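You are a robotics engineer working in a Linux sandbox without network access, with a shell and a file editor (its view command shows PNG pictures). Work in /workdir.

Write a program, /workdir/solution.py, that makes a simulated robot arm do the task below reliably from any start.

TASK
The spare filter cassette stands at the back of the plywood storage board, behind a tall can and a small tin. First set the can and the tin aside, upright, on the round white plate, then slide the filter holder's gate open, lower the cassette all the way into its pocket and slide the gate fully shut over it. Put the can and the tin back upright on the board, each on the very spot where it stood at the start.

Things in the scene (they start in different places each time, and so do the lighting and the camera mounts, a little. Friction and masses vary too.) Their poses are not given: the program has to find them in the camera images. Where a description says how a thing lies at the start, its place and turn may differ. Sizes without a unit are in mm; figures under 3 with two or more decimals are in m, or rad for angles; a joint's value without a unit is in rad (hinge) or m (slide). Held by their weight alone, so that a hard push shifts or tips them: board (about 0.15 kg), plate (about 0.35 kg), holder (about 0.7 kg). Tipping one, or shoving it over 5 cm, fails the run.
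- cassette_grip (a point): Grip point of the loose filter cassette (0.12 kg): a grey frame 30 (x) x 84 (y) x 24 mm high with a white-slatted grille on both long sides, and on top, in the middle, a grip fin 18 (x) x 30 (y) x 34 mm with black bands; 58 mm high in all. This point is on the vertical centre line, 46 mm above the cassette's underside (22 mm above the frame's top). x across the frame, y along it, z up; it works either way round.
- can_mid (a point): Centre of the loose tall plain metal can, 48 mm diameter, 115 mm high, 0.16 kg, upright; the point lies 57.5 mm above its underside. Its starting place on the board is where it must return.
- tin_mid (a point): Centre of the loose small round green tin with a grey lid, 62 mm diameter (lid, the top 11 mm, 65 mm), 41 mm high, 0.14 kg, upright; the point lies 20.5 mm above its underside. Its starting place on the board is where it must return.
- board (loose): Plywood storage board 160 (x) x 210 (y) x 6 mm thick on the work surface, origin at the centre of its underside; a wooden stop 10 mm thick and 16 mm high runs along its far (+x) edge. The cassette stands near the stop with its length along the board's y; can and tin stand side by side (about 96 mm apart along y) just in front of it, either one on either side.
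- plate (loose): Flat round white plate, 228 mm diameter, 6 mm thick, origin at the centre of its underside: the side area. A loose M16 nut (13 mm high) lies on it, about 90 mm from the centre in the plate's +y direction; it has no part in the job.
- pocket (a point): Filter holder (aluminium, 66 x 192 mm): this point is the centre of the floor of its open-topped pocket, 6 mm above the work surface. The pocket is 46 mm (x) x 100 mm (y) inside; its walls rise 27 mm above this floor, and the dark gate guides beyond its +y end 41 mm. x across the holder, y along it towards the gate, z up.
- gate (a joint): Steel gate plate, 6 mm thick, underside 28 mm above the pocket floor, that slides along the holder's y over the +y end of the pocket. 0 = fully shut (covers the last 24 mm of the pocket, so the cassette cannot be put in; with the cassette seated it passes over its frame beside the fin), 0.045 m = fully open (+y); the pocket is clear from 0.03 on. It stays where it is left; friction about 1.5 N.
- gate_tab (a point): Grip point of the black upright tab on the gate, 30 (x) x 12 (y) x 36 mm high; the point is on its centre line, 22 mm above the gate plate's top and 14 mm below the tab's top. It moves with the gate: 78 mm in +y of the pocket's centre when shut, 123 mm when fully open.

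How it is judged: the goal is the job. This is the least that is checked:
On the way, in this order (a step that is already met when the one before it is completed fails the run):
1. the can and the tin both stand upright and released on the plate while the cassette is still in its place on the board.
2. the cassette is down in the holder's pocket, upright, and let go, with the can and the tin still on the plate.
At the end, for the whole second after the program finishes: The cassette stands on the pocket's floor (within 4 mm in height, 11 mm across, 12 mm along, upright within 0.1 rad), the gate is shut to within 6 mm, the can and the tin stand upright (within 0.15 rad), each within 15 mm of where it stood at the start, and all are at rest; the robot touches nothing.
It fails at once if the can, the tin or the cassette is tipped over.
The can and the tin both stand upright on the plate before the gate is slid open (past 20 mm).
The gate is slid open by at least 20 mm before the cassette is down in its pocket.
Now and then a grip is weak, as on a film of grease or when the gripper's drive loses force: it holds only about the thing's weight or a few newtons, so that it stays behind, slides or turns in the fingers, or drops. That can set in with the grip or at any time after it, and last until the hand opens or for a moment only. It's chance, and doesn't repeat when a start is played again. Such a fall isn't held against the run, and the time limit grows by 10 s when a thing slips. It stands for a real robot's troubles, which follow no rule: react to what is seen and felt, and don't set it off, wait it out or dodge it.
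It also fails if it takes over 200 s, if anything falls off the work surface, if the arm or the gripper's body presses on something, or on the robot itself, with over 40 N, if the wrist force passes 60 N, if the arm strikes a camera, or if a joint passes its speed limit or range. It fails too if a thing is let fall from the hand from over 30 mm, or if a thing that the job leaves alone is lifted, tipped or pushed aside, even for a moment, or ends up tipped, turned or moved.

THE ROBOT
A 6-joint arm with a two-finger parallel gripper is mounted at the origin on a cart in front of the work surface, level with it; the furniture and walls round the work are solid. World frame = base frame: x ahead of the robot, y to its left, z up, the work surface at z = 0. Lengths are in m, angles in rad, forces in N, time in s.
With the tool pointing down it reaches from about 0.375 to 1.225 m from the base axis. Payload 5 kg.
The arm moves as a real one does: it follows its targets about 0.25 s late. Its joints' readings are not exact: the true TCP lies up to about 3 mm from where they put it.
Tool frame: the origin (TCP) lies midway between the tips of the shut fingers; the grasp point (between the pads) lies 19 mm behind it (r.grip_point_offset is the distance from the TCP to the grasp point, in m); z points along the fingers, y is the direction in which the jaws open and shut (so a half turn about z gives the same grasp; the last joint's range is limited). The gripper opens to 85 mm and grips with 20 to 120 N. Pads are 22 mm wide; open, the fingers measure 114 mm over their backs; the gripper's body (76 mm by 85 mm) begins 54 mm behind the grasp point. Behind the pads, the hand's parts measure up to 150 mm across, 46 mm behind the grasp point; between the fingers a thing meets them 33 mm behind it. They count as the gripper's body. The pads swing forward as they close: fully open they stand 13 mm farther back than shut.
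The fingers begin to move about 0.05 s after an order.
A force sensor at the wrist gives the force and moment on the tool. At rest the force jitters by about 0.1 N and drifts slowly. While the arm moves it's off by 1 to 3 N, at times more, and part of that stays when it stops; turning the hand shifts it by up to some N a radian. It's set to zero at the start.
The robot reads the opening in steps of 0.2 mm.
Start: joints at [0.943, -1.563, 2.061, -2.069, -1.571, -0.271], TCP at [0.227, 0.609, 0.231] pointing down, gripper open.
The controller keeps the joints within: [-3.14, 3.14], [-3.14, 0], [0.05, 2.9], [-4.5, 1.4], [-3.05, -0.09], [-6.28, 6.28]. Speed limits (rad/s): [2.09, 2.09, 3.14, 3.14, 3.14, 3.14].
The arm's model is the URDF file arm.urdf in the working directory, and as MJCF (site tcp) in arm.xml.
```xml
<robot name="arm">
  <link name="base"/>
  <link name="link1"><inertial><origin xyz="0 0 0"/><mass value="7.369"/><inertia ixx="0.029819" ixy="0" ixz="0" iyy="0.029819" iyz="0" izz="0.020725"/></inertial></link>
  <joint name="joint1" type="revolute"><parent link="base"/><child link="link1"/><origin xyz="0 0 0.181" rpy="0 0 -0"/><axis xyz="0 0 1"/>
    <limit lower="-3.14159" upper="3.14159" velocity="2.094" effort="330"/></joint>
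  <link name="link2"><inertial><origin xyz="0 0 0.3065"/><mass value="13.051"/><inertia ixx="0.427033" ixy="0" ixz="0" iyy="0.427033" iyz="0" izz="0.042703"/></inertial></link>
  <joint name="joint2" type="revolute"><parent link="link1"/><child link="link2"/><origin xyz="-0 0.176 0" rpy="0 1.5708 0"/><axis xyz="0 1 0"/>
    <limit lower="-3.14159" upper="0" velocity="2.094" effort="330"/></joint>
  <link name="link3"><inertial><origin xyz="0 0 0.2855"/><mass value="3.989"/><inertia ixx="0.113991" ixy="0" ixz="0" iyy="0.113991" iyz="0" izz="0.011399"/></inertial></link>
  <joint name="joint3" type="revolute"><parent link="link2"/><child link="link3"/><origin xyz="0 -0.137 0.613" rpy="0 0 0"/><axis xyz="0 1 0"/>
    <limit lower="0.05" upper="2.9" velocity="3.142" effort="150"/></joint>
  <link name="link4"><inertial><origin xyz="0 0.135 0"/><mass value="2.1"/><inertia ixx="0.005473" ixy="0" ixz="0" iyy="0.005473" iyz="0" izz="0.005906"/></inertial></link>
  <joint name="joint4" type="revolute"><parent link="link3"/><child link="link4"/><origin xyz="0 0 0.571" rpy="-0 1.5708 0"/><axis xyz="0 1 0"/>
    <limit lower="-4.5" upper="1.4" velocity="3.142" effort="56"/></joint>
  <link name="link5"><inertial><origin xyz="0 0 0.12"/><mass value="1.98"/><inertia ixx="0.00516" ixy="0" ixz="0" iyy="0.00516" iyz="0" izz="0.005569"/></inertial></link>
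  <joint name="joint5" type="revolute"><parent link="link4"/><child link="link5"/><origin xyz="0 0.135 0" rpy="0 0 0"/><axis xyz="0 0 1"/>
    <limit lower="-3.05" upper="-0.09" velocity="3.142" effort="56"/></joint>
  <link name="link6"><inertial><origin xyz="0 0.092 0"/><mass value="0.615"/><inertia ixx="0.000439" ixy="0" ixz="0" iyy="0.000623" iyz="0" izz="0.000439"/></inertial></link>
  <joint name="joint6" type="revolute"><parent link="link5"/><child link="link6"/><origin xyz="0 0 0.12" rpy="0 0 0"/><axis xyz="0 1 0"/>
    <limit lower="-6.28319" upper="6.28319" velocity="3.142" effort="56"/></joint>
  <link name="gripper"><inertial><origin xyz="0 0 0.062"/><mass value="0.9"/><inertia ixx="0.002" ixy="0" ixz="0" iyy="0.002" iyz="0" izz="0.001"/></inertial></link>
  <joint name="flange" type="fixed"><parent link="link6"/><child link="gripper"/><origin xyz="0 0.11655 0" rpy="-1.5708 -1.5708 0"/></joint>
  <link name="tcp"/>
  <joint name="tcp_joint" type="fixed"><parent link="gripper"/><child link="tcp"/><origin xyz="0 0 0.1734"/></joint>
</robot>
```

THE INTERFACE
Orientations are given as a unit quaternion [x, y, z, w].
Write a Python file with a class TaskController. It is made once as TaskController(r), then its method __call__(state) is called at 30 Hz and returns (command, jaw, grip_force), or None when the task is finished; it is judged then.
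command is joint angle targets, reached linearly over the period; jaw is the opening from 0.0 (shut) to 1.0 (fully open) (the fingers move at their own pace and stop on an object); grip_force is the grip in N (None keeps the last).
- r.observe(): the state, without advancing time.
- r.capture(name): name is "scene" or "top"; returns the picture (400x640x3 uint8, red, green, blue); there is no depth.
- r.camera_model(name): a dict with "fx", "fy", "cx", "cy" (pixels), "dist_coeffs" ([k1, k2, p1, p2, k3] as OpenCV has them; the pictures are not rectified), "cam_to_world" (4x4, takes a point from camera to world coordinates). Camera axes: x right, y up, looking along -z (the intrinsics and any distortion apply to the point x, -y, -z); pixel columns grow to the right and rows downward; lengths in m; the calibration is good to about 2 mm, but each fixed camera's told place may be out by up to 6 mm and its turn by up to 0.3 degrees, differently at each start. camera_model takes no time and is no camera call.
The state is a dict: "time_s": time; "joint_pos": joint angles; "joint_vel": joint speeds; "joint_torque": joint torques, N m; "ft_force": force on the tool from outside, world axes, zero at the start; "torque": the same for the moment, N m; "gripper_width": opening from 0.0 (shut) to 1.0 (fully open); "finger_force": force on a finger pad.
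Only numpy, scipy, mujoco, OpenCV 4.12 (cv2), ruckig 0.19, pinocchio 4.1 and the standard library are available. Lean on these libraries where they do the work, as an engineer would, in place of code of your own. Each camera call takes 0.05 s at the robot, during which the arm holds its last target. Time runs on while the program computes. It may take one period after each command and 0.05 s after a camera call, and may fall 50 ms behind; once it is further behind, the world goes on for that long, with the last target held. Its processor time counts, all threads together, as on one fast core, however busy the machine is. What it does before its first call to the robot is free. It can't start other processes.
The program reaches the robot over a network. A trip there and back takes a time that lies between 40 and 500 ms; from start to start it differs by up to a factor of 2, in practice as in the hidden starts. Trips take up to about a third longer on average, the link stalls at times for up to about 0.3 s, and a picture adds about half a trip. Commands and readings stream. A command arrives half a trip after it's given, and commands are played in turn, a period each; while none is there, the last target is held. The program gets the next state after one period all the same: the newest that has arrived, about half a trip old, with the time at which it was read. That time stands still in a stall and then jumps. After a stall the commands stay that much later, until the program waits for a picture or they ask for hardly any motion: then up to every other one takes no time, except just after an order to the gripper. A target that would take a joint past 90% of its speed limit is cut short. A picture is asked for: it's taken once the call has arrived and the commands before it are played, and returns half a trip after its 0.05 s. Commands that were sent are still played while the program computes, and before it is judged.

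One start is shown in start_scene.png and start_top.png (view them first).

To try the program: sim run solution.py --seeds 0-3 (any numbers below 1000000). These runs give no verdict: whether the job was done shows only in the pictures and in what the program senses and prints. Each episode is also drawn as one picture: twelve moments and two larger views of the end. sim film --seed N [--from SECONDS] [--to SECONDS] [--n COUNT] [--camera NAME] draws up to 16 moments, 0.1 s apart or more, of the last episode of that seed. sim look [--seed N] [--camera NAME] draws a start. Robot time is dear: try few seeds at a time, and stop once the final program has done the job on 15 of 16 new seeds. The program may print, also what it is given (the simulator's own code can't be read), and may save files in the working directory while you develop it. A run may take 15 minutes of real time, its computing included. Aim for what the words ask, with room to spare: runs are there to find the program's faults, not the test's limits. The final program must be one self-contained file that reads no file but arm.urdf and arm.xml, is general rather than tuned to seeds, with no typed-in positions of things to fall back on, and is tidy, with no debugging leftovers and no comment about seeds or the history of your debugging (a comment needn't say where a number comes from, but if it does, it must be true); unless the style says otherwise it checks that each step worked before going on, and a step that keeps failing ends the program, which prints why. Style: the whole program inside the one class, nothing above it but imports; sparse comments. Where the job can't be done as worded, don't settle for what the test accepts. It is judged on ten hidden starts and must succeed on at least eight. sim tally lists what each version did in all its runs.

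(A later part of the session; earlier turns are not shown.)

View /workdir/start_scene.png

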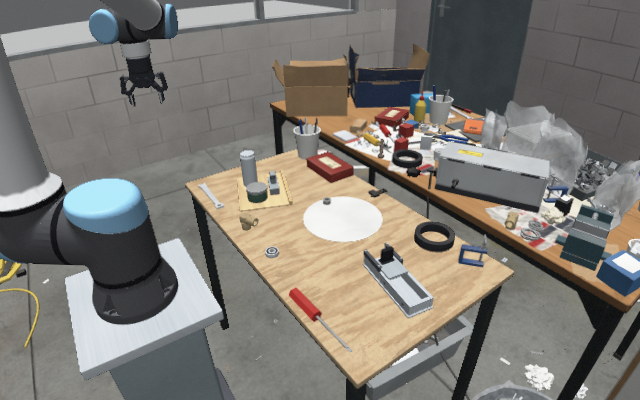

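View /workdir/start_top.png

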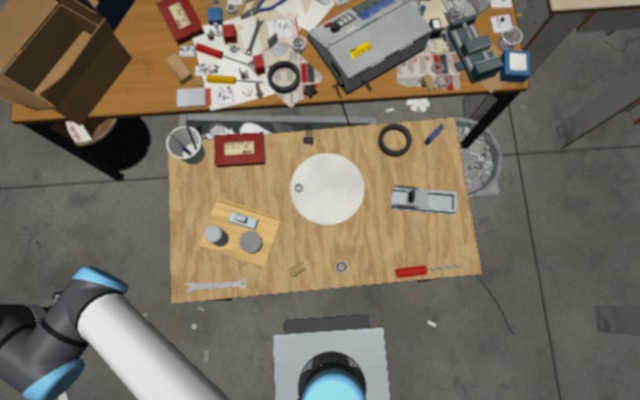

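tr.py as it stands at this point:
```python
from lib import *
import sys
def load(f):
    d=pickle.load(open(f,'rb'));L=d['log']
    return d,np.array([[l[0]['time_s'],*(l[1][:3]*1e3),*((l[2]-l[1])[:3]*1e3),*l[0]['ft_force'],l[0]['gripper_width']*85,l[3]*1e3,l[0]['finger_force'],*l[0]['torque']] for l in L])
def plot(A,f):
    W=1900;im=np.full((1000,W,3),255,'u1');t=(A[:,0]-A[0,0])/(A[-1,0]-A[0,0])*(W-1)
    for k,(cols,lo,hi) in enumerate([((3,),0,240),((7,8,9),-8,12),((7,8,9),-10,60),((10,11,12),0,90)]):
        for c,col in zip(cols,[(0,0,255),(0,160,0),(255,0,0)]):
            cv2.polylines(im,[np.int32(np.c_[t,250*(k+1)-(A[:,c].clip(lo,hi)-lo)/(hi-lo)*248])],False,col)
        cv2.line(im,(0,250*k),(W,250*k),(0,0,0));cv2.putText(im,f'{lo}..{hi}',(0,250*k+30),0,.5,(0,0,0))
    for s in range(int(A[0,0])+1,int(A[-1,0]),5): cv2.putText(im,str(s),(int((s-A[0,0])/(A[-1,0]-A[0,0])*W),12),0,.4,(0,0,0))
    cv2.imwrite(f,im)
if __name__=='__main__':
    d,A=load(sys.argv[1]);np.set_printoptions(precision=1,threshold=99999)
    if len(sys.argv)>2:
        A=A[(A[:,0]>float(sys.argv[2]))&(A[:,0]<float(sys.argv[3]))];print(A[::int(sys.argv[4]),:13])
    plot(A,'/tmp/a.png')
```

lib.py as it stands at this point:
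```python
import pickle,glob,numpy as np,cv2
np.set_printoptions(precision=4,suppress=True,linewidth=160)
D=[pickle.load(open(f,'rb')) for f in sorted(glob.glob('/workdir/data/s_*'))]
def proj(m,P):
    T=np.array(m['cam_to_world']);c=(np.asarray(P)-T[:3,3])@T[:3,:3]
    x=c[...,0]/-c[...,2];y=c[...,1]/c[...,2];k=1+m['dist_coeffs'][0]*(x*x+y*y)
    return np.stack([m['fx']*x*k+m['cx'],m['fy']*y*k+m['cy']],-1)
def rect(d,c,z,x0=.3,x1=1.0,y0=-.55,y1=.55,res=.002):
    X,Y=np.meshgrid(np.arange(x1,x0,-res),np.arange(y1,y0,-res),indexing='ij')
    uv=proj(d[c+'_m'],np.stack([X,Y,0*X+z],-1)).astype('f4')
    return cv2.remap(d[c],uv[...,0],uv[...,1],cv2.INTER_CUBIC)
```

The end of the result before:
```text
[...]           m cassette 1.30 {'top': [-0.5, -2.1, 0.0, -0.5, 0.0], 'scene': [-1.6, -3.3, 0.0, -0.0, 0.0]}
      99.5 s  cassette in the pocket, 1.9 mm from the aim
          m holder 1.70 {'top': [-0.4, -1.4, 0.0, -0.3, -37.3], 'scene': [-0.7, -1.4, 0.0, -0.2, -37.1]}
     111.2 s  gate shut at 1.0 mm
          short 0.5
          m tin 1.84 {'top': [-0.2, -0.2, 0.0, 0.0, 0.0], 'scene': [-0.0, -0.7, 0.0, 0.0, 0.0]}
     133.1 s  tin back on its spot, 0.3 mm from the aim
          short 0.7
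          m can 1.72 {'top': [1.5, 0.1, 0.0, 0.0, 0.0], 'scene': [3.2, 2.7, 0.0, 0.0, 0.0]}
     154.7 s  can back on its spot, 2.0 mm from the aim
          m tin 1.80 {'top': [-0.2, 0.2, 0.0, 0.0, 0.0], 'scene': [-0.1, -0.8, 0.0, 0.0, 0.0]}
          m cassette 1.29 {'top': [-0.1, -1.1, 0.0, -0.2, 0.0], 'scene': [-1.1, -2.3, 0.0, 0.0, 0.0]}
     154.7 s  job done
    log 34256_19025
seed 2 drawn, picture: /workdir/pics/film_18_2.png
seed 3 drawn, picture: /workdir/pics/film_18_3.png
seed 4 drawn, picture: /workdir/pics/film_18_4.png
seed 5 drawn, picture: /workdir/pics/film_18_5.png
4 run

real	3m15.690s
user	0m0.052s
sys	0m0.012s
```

```bash
cd /workdir; python tr.py data/r_56179*.pkl 47 53.5 3; python tr.py data/r_34256*.pkl 48.5 53.5 3;python tr.py data/r_09219*.pkl 50 55 3; python - <<'E'
from lib import *
import glob
rows=[]
for t in ('56179','34256'):
    d=pickle.load(open(glob.glob(f'data/r_{t}*')[0],'rb'))
    p=d['pics'][0][2] or d['pics'][1][2]
    for c in ('top','scene'):
        u,v=proj(d['lens'][c],p['holder'][:3]+[0,.04,.03]).astype(int)
        rows.append(np.hstack([cv2.resize(x[1][c][v-45:v+45,u-50:u+50,::-1],None,fx=4,fy=4,interpolation=cv2.INTER_CUBIC) for x in d['pics'][2:6]]))
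cv2.imwrite('/tmp/b.png',np.vstack(rows))
E
```

View /tmp/b.png

```text
[[  47.   484.8 -235.8   78.3   -0.     0.     3.1    0.9    2.8   -0.6   40.1   40.     0. ]
 [  47.1  484.8 -235.8   78.3   -0.    -0.     1.5   -0.     2.9   -0.1   40.1   40.     0. ]
 [  47.2  484.8 -235.8   78.3    0.     0.     0.6    0.2    2.6   -0.1   40.1   40.     0. ]
 [  47.3  484.8 -235.8   78.3   -0.     0.     0.4    0.2    2.6   -0.1   40.1   40.     0. ]
 [  47.4  484.8 -235.8   78.1    0.     0.     0.4    0.1    2.7   -0.1   40.1   40.     0. ]
 [  47.5  484.8 -235.8   77.4    0.    -0.     1.     0.     2.6   -0.1   40.1   40.     0. ]
 [  47.6  484.8 -235.8   76.7    0.    -0.     1.6    0.1    2.6    0.    40.1   40.     0. ]
 [  47.7  484.8 -235.8   76.    -0.    -0.     2.2    0.2    2.6   -0.2   40.1   40.     0. ]
 [  47.8  484.8 -235.8   75.3    0.     0.     2.5    0.3    2.8   -0.1   40.1   40.     0. ]
 [  47.9  484.8 -235.8   74.6    0.     0.     2.7    0.1    3.     0.2   40.1   40.     0. ]
 [  48.   484.8 -235.8   73.9    0.    -0.     2.8    0.4    2.8    0.1   40.1   40.     0. ]
 [  48.1  484.8 -235.8   73.2    0.    -0.     2.7    0.2    3.     0.2   40.1   40.     0. ]
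 [  48.2  484.8 -235.8   72.5   -0.     0.     2.7    0.1    3.     0.1   40.1   40.     0. ]
 [  48.3  484.8 -235.8   71.8    0.     0.     2.7    0.3    2.7   -0.2   40.1   40.     0. ]
 [  48.4  484.8 -235.8   71.3    0.    -0.     2.5    0.8    3.     0.2   40.1   40.     0. ]
 [  48.5  484.8 -235.8   71.3   -0.     0.     1.8    0.8    3.    -0.1   40.1   40.     0. ]
 [  48.6  484.8 -235.8   71.3   -0.     0.     1.     0.2    3.1   -0.1   40.1   40.     0. ]
 [  48.7  484.8 -235.8   70.9    0.     0.     0.9    0.3    3.    -0.2   40.1   40.     0. ]
 [  48.8  484.8 -235.8   65.9   -0.    -0.     5.6    0.4    3.2   -0.    40.1   40.     0. ]
 [  48.9  484.8 -235.8   58.    -0.    -0.    13.4    0.5    3.2   -0.    40.1   40.     0. ]
 [  49.   484.8 -235.8   52.6    0.    -0.    18.3    0.2    2.8    0.3   40.1   40.     0. ]
 [  49.1  484.8 -235.8   52.     0.1   -0.1   16.1    0.4    3.4    0.2   40.1   40.     0. ]
 [  49.2  484.8 -235.8   52.     0.1   -0.1   11.5    0.1    3.1    0.4   40.1   40.     0. ]
 [  49.3  484.8 -235.8   52.     0.    -0.     5.9    0.1    2.9   -0.1   40.1   40.     0. ]
 [  49.4  484.8 -235.8   52.    -0.     0.     2.6    0.1    3.     0.6   40.1   40.     0. ]
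 [  49.5  484.8 -235.8   52.    -0.     0.     1.2    1.     2.8   -0.1   40.1   40.     0. ]
 [  49.6  484.8 -235.8   52.    -0.     0.     0.5    0.7    2.9   -0.1   40.1   40.     0. ]
 [  49.7  484.8 -235.8   52.    -0.    -0.     0.2    0.6    3.     0.1   40.1    0.     0. ]
 [  49.8  484.8 -235.8   52.    -0.     0.     0.1    0.5    3.     0.2   40.1    0.     0. ]
 [  49.9  484.8 -235.8   52.     0.     0.     0.     0.5    2.9    0.2   36.4    0.     0. ]
 [  50.   484.8 -235.8   52.    -0.     0.     0.     0.5    3.     0.1   21.8    0.     0. ]
 [  50.1  484.8 -235.8   52.     0.1   -0.2    0.1    0.7    2.8    1.6   11.5    0.    26. ]
 [  50.2  484.8 -235.8   52.     0.1   -0.1    0.1    0.8    2.6    1.6   11.5    0.    26. ]
 [  50.3  484.8 -235.8   52.     0.1   -0.1    0.1    0.8    2.7    1.7   11.5    0.    26. ]
 [  50.4  484.8 -235.8   52.     0.1   -0.1    0.1    0.8    2.7    1.6   11.5    0.    26. ]
 [  50.5  484.8 -234.6   52.     0.1   -1.3    0.1    0.8    2.7    1.7   11.5    0.    26. ]
 [  50.6  484.8 -231.6   52.     0.    -4.2    0.1    0.9    2.9    1.7   11.5    0.    26. ]
 [  50.7  484.9 -228.6   52.    -0.    -7.2    0.1    0.9    1.4    0.7   11.5    0.    25.8]
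 [  50.8  484.9 -225.6   52.    -0.    -9.6    0.1    0.5    1.     0.8   11.5    0.    25.9]
 [  50.9  485.  -222.6   52.    -0.1  -10.8    0.1    0.6    1.7    0.7   11.5    0.    25.9]
 [  51.   485.  -219.6   52.    -0.1  -11.6    0.1    0.6    1.4    0.7   11.5    0.    25.9]
 [  51.1  485.1 -216.6   52.    -0.1  -11.7    0.1    0.7    1.8    0.9   11.5    0.    25.9]
 [  51.2  485.1 -213.6   52.    -0.1  -12.3    0.1    0.6    1.8    0.6   11.5    0.    25.9]
 [  51.3  485.2 -210.6   52.    -0.1  -11.9    0.2   -0.     2.     1.2   11.5    0.    25.9]
 [  51.4  485.2 -207.6   52.    -0.1  -11.9    0.2    0.6    1.7    0.9   11.5    0.    25.9]
 [  51.5  485.3 -204.6   52.    -0.1  -11.9    0.1    0.2    1.8    1.1   11.5    0.    25.9]
 [  51.6  485.3 -201.6   52.    -0.1  -11.9    0.2    0.3    1.1    0.8   11.5    0.    25.9]
 [  51.7  485.4 -198.6   52.    -0.1  -12.1    0.1    0.1    1.5    1.1   11.5    0.    25.9]
 [  51.8  485.4 -197.8   52.    -0.   -10.2    0.1    0.3    1.1    1.8   11.5    0.    25.9]
 [  51.9  485.4 -197.8   52.     0.    -7.     0.1    0.2    1.7    1.7   11.5    0.    26. ]
 [  52.   485.4 -197.8   52.     0.1   -3.9    0.2    0.8    1.9    1.7   11.5    0.    26. ]
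 [  52.1  485.4 -197.8   52.     0.1   -2.     0.2    0.3    1.5    1.5   11.5    0.    26. ]
 [  52.2  485.4 -197.8   52.     0.1   -1.     0.2    0.6    1.5    1.4   11.5    0.    26. ]
 [  52.3  485.4 -197.8   52.     0.2   -0.6    0.2    0.3    1.4    1.6   11.5   40.    26. ]
 [  52.4  485.4 -197.8   52.     0.1   -0.4    0.2    0.3    1.3    1.5   11.5   40.    26. ]
 [  52.5  485.4 -197.8   52.     0.    -0.1    0.     0.2    3.1   -0.2   18.5   40.     0. ]
 [  52.6  485.4 -197.8   52.    -0.    -0.     0.     0.2    2.8    0.    34.7   40.     0. ]
 [  52.7  485.4 -197.8   53.3    0.     0.    -1.3    0.3    2.8   -0.1   39.9   40.     0. ]
 [  52.8  485.4 -197.8   62.1   -0.     0.   -10.1    0.3    2.7   -0.1   40.1   40.     0. ]
 [  52.9  485.4 -197.8   80.7    0.    -0.   -28.6    0.4    2.7   -0.3   40.1   40.     0. ]
 [  53.   485.4 -197.8  105.1   -0.1    0.1  -52.     0.2    2.9   -0.4   40.1   40.     0. ]
 [  53.1  485.4 -197.8  130.1   -0.1    0.1  -71.7    0.3    3.4   -0.9   40.1   40.     0. ]
 [  53.2  485.4 -197.8  152.3   -0.    -0.   -82.2    0.1    2.4   -1.1   40.1   40.     0. ]
 [  53.3  485.4 -197.8  165.8    0.3   -0.3  -77.7   -0.4    3.1   -0.2   40.1   40.     0. ]
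 [  53.4  485.4 -197.8  169.9    0.6   -0.6  -60.2    0.3    3.3    0.1   40.1   40.     0. ]]
[[ 48.5 462.  330.4  71.8   0.    0.    2.8   2.1  -1.2   0.4  40.1  40.    0. ]
 [ 48.6 462.  330.4  71.3   0.    0.    2.6   2.   -1.1   0.4  40.1  40.    0. ]
 [ 48.7 462.  330.4  71.3  -0.   -0.    1.8   2.3  -1.1   0.2  40.1  40.    0. ]
 [ 48.8 462.  330.4  71.3  -0.    0.    1.3   2.3  -1.3   0.4  40.1  40.    0. ]
 [ 48.9 462.  330.4  71.3  -0.    0.    0.7   2.1  -1.5  -0.1  40.1  40.    0. ]
 [ 49.  462.  330.4  68.2  -0.   -0.    3.3   2.1  -1.2  -0.   40.1  40.    0. ]
 [ 49.1 462.  330.4  60.6  -0.    0.   10.8   2.3  -1.1   0.2  40.1  40.    0. ]
 [ 49.2 462.  330.4  53.7   0.   -0.   17.5   2.5  -1.1   0.1  40.1  40.    0. ]
 [ 49.3 462.  330.4  52.    0.1   0.1  18.1   2.2  -1.2   0.3  40.1  40.    0. ]
 [ 49.4 462.  330.4  52.    0.1   0.1  13.4   3.1  -0.9   1.2  40.1  40.    0. ]
 [ 49.5 462.  330.4  52.    0.1   0.    8.3   2.7  -1.4  -0.4  40.1  40.    0. ]
 [ 49.6 462.  330.4  52.   -0.1  -0.    4.    2.4  -0.8  -0.1  40.1  40.    0. ]
 [ 49.7 462.  330.4  52.   -0.1   0.    2.    2.5  -0.8   0.3  40.1  40.    0. ]
 [ 49.8 462.  330.4  52.   -0.   -0.    0.8   2.5  -1.1   0.7  40.1  40.    0. ]
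 [ 49.9 462.  330.4  52.   -0.    0.    0.4   2.1  -1.1   0.3  40.1  40.    0. ]
 [ 50.  462.  330.4  52.    0.    0.    0.2   2.2  -1.2   0.5  40.1   0.    0. ]
 [ 50.1 462.  330.4  52.    0.   -0.    0.1   2.1  -1.3   0.5  40.1   0.    0. ]
 [ 50.2 462.  330.4  52.    0.    0.    0.1   2.2  -1.2   0.4  28.    0.    0. ]
 [ 50.3 462.  330.4  52.    0.   -0.    0.    2.1  -1.3   0.4  13.1   0.    0. ]
 [ 50.4 462.  330.4  52.    0.1   0.    0.1   2.3  -1.2   1.7  11.5   0.   26. ]
 [ 50.5 462.  330.4  52.    0.1  -0.    0.1   2.1  -1.1   1.8  11.5   0.   26. ]
 [ 50.6 462.  330.4  52.    0.1   0.    0.1   2.3  -1.1   1.8  11.5   0.   26. ]
 [ 50.7 462.  330.8  52.    0.   -0.4   0.1   2.3  -1.2   1.9  11.5   0.   26. ]
 [ 50.8 462.4 333.5  52.   -0.3  -3.1   0.1   2.3  -1.2   1.8  11.5   0.   26. ]
 [ 50.9 462.8 336.5  52.   -0.7  -6.1   0.1   2.3  -1.2   1.8  11.5   0.   26. ]
 [ 51.  463.2 339.5  52.   -1.2  -8.8   0.    2.   -3.    2.6  11.5   0.   26.2]
 [ 51.1 463.6 342.4  52.   -1.4 -10.7   0.1   1.8  -2.9   2.6  11.5   0.   26.2]
 [ 51.2 464.  345.4  52.   -1.5 -11.5   0.    2.1  -3.2   2.2  11.5   0.   26.1]
 [ 51.3 464.4 348.4  52.   -1.5 -11.6   0.1   1.9  -2.    1.9  11.5   0.   26.1]
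 [ 51.4 464.8 351.4  52.   -1.5 -11.8   0.    1.8  -2.2   1.   11.5   0.   26.1]
 [ 51.5 465.2 354.3  52.   -1.5 -11.9   0.1   2.1  -2.5   1.5  11.5   0.   26.1]
 [ 51.6 465.6 357.3  52.   -1.6 -12.1   0.    2.2  -2.1   2.1  11.5   0.   26.1]
 [ 51.7 466.  360.3  52.   -1.5 -11.9   0.    2.1  -2.7   1.7  11.5   0.   26. ]
 [ 51.8 466.4 363.2  52.   -1.6 -12.2   0.    1.7  -2.7   0.9  11.5   0.   26. ]
 [ 51.9 466.8 366.2  52.   -1.6 -12.2   0.    1.9  -2.4   1.   11.5   0.   26. ]
 [ 52.  467.1 368.   52.   -1.4 -10.8  -0.    2.3  -2.2   1.3  11.5   0.   26. ]
 [ 52.1 467.1 368.   52.   -1.   -7.8  -0.    1.4  -2.2   1.2  11.5   0.   26. ]
 [ 52.2 467.1 368.   52.   -0.6  -4.9   0.    1.9  -2.6   1.1  11.5   0.   26. ]
 [ 52.3 467.1 368.   52.   -0.3  -2.5  -0.    2.5  -2.4   0.3  11.5   0.   26. ]
 [ 52.4 467.1 368.   52.   -0.2  -1.2  -0.    2.3  -2.4   1.1  11.5   0.   26. ]
 [ 52.5 467.1 368.   52.   -0.   -0.6  -0.    2.1  -2.8   0.9  11.5   0.   26. ]
 [ 52.6 467.1 368.   52.   -0.   -0.3   0.    2.2  -2.7   0.8  11.5  40.   26. ]
 [ 52.7 467.1 368.   52.    0.   -0.2   0.    2.3  -2.6   0.9  11.5  40.   26. ]
 [ 52.8 467.1 368.   52.   -0.   -0.1  -0.    2.3  -1.3   0.2  22.1  40.    0. ]
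 [ 52.9 467.1 368.   52.    0.   -0.   -0.1   2.2  -1.5   0.1  38.3  40.    0. ]
 [ 53.  467.1 368.   55.2   0.   -0.   -3.1   2.3  -1.4  -0.1  40.1  40.    0. ]
 [ 53.1 467.1 368.   67.2  -0.   -0.  -15.3   2.3  -1.5  -0.   40.1  40.    0. ]
 [ 53.2 467.1 368.   88.6  -0.   -0.  -36.4   2.3  -1.5  -0.   40.1  40.    0. ]
 [ 53.3 467.1 368.  113.5  -0.1  -0.1 -59.5   2.5  -1.3  -0.7  40.1  40.    0. ]
 [ 53.4 467.1 368.  138.2  -0.2  -0.1 -77.6   2.   -1.4  -1.2  40.1  40.    0. ]]
[[  50.   459.  -255.9   73.4   -0.    -0.     3.1   -1.5   -0.9    0.    40.1   40.     0. ]
 [  50.1  459.  -255.9   72.7   -0.     0.     3.1   -1.4   -0.8   -0.2   40.1   40.     0. ]
 [  50.2  459.  -255.9   72.     0.     0.     3.1   -1.2   -0.9    0.2   40.1   40.     0. ]
 [  50.3  459.  -255.9   71.3    0.     0.     3.2   -1.5   -0.6    0.2   40.1   40.     0. ]
 [  50.4  459.  -255.9   71.3   -0.     0.     2.5   -1.5   -0.5    0.2   40.1   40.     0. ]
 [  50.5  459.  -255.9   71.3   -0.    -0.     1.8   -1.4   -0.4    0.1   40.1   40.     0. ]
 [  50.6  459.  -255.9   71.3   -0.    -0.     1.1   -1.5   -0.8    0.1   40.1   40.     0. ]
 [  50.7  459.  -255.9   71.3   -0.     0.     0.6   -1.3   -0.9   -0.1   40.1   40.     0. ]
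 [  50.8  459.  -255.9   68.2   -0.    -0.     3.3   -1.4   -0.7   -0.1   40.1   40.     0. ]
 [  50.9  459.  -255.9   60.6    0.    -0.    10.8   -1.3   -0.7   -0.    40.1   40.     0. ]
 [  51.   459.  -255.9   53.7   -0.    -0.    17.7   -1.3   -0.7    0.1   40.1   40.     0. ]
 [  51.1  459.  -255.9   52.     0.    -0.    18.7   -1.1   -0.3    0.4   40.1   40.     0. ]
 [  51.2  459.  -255.9   52.     0.1   -0.1   15.8   -1.8   -0.4   -0.    40.1   40.     0. ]
 [  51.3  459.  -255.9   52.     0.1   -0.1   10.9   -1.6   -0.5   -0.    40.1   40.     0. ]
 [  51.4  459.  -255.9   52.    -0.     0.     5.2   -1.2   -1.     0.1   40.1   40.     0. ]
 [  51.5  459.  -255.9   52.    -0.1    0.     2.4   -1.3   -0.6   -0.3   40.1   40.     0. ]
 [  51.6  459.  -255.9   52.    -0.     0.1    1.1   -1.6   -0.8    0.    40.1   40.     0. ]
 [  51.7  459.  -255.9   52.    -0.     0.     0.5   -1.6   -0.7    0.2   40.1   40.     0. ]
 [  51.8  459.  -255.9   52.     0.     0.     0.2   -1.7   -0.6    0.    40.1    0.     0. ]
 [  51.9  459.  -255.9   52.    -0.     0.     0.1   -1.6   -0.6    0.    40.1    0.     0. ]
 [  52.   459.  -255.9   52.    -0.     0.     0.    -1.5   -0.7    0.2   40.1    0.     0. ]
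 [  52.1  459.  -255.9   52.    -0.     0.    -0.    -1.4   -0.7    0.    30.5    0.     0. ]
 [  52.2  459.  -255.9   52.    -0.     0.    -0.    -1.6   -0.7    0.    15.5    0.     0. ]
 [  52.3  459.  -255.9   52.     0.1   -0.     0.    -0.8   -0.5    0.7   11.5    0.    25.6]
 [  52.4  459.  -255.9   52.     0.1   -0.1    0.1   -1.    -0.5    0.9   11.5    0.    25.6]
 [  52.5  459.  -255.9   52.     0.1   -0.1    0.1   -0.8   -0.5    0.9   11.5    0.    25.6]
 [  52.6  459.  -255.5   52.     0.    -0.4    0.1   -1.    -0.5    1.    11.5    0.    25.6]
 [  52.7  459.5 -252.7   52.    -0.5   -3.1    0.1   -0.9   -0.6    0.9   11.5    0.    25.6]
 [  52.8  460.1 -249.8   52.    -1.1   -6.1    0.1   -1.    -0.5    0.9   11.5    0.    25.6]
 [  52.9  460.6 -246.8   52.    -1.6   -9.     0.    -1.    -0.9    0.7   11.5    0.    25.6]
 [  53.   461.1 -243.9   52.    -2.   -11.4    0.1   -1.4   -2.8   -0.4   11.5    0.    25.5]
 [  53.1  461.7 -240.9   52.    -2.2  -12.6    0.1   -1.5   -2.3    0.3   11.5    0.    25.5]
 [  53.2  462.2 -238.    52.    -2.3  -13.1    0.1   -2.    -2.3    0.2   11.5    0.    25.5]
 [  53.3  462.8 -235.    52.    -2.5  -13.9    0.1   -2.2   -2.4    0.    11.5    0.    25.5]
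 [  53.4  463.3 -232.1   52.    -2.5  -14.     0.1   -1.3   -1.8    0.2   11.5    0.    25.5]
 [  53.5  463.8 -229.1   52.    -2.4  -13.6    0.1   -1.8   -2.5   -0.6   11.5    0.    25.5]
 [  53.6  464.4 -226.2   52.    -2.4  -13.8    0.1   -2.3   -1.5   -0.    11.5    0.    25.5]
 [  53.7  464.9 -223.2   52.    -2.4  -13.9    0.1   -1.2   -2.4   -0.    11.5    0.    25.5]
 [  53.8  465.4 -220.3   52.    -2.4  -13.6    0.1   -1.5   -2.     0.1   11.5    0.    25.5]
 [  53.9  465.6 -219.6   52.    -2.1  -12.1    0.1   -1.8   -2.5    0.1   11.5    0.    25.5]
 [  54.   465.6 -219.6   52.    -1.4   -8.5    0.1   -1.7   -2.5    0.3   11.5    0.    25.5]
 [  54.1  465.6 -219.6   52.    -0.9   -5.5    0.1   -1.6   -2.6    0.5   11.5    0.    25.5]
 [  54.2  465.6 -219.6   52.    -0.5   -3.5    0.1   -1.8   -2.5    0.1   11.5    0.    25.5]
 [  54.3  465.6 -219.6   52.    -0.2   -1.6    0.1   -1.4   -2.6    0.1   11.5    0.    25.5]
 [  54.4  465.6 -219.6   52.    -0.    -0.8    0.1   -1.1   -2.4    0.1   11.5    0.    25.5]
 [  54.5  465.6 -219.6   52.     0.    -0.4    0.1   -1.4   -2.4    0.1   11.5   40.    25.5]
 [  54.6  465.6 -219.6   52.     0.1   -0.3    0.1   -1.2   -2.5    0.2   11.5   40.    25.5]
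 [  54.7  465.6 -219.6   52.     0.1   -0.2    0.1   -1.4   -2.5    0.1   11.5   40.    25.5]
 [  54.8  465.6 -219.6   52.     0.    -0.1    0.    -1.5   -0.9    0.1   19.7   40.     0. ]
 [  54.9  465.6 -219.6   52.     0.    -0.    -0.    -1.5   -1.     0.1   32.    40.     0. ]]
```

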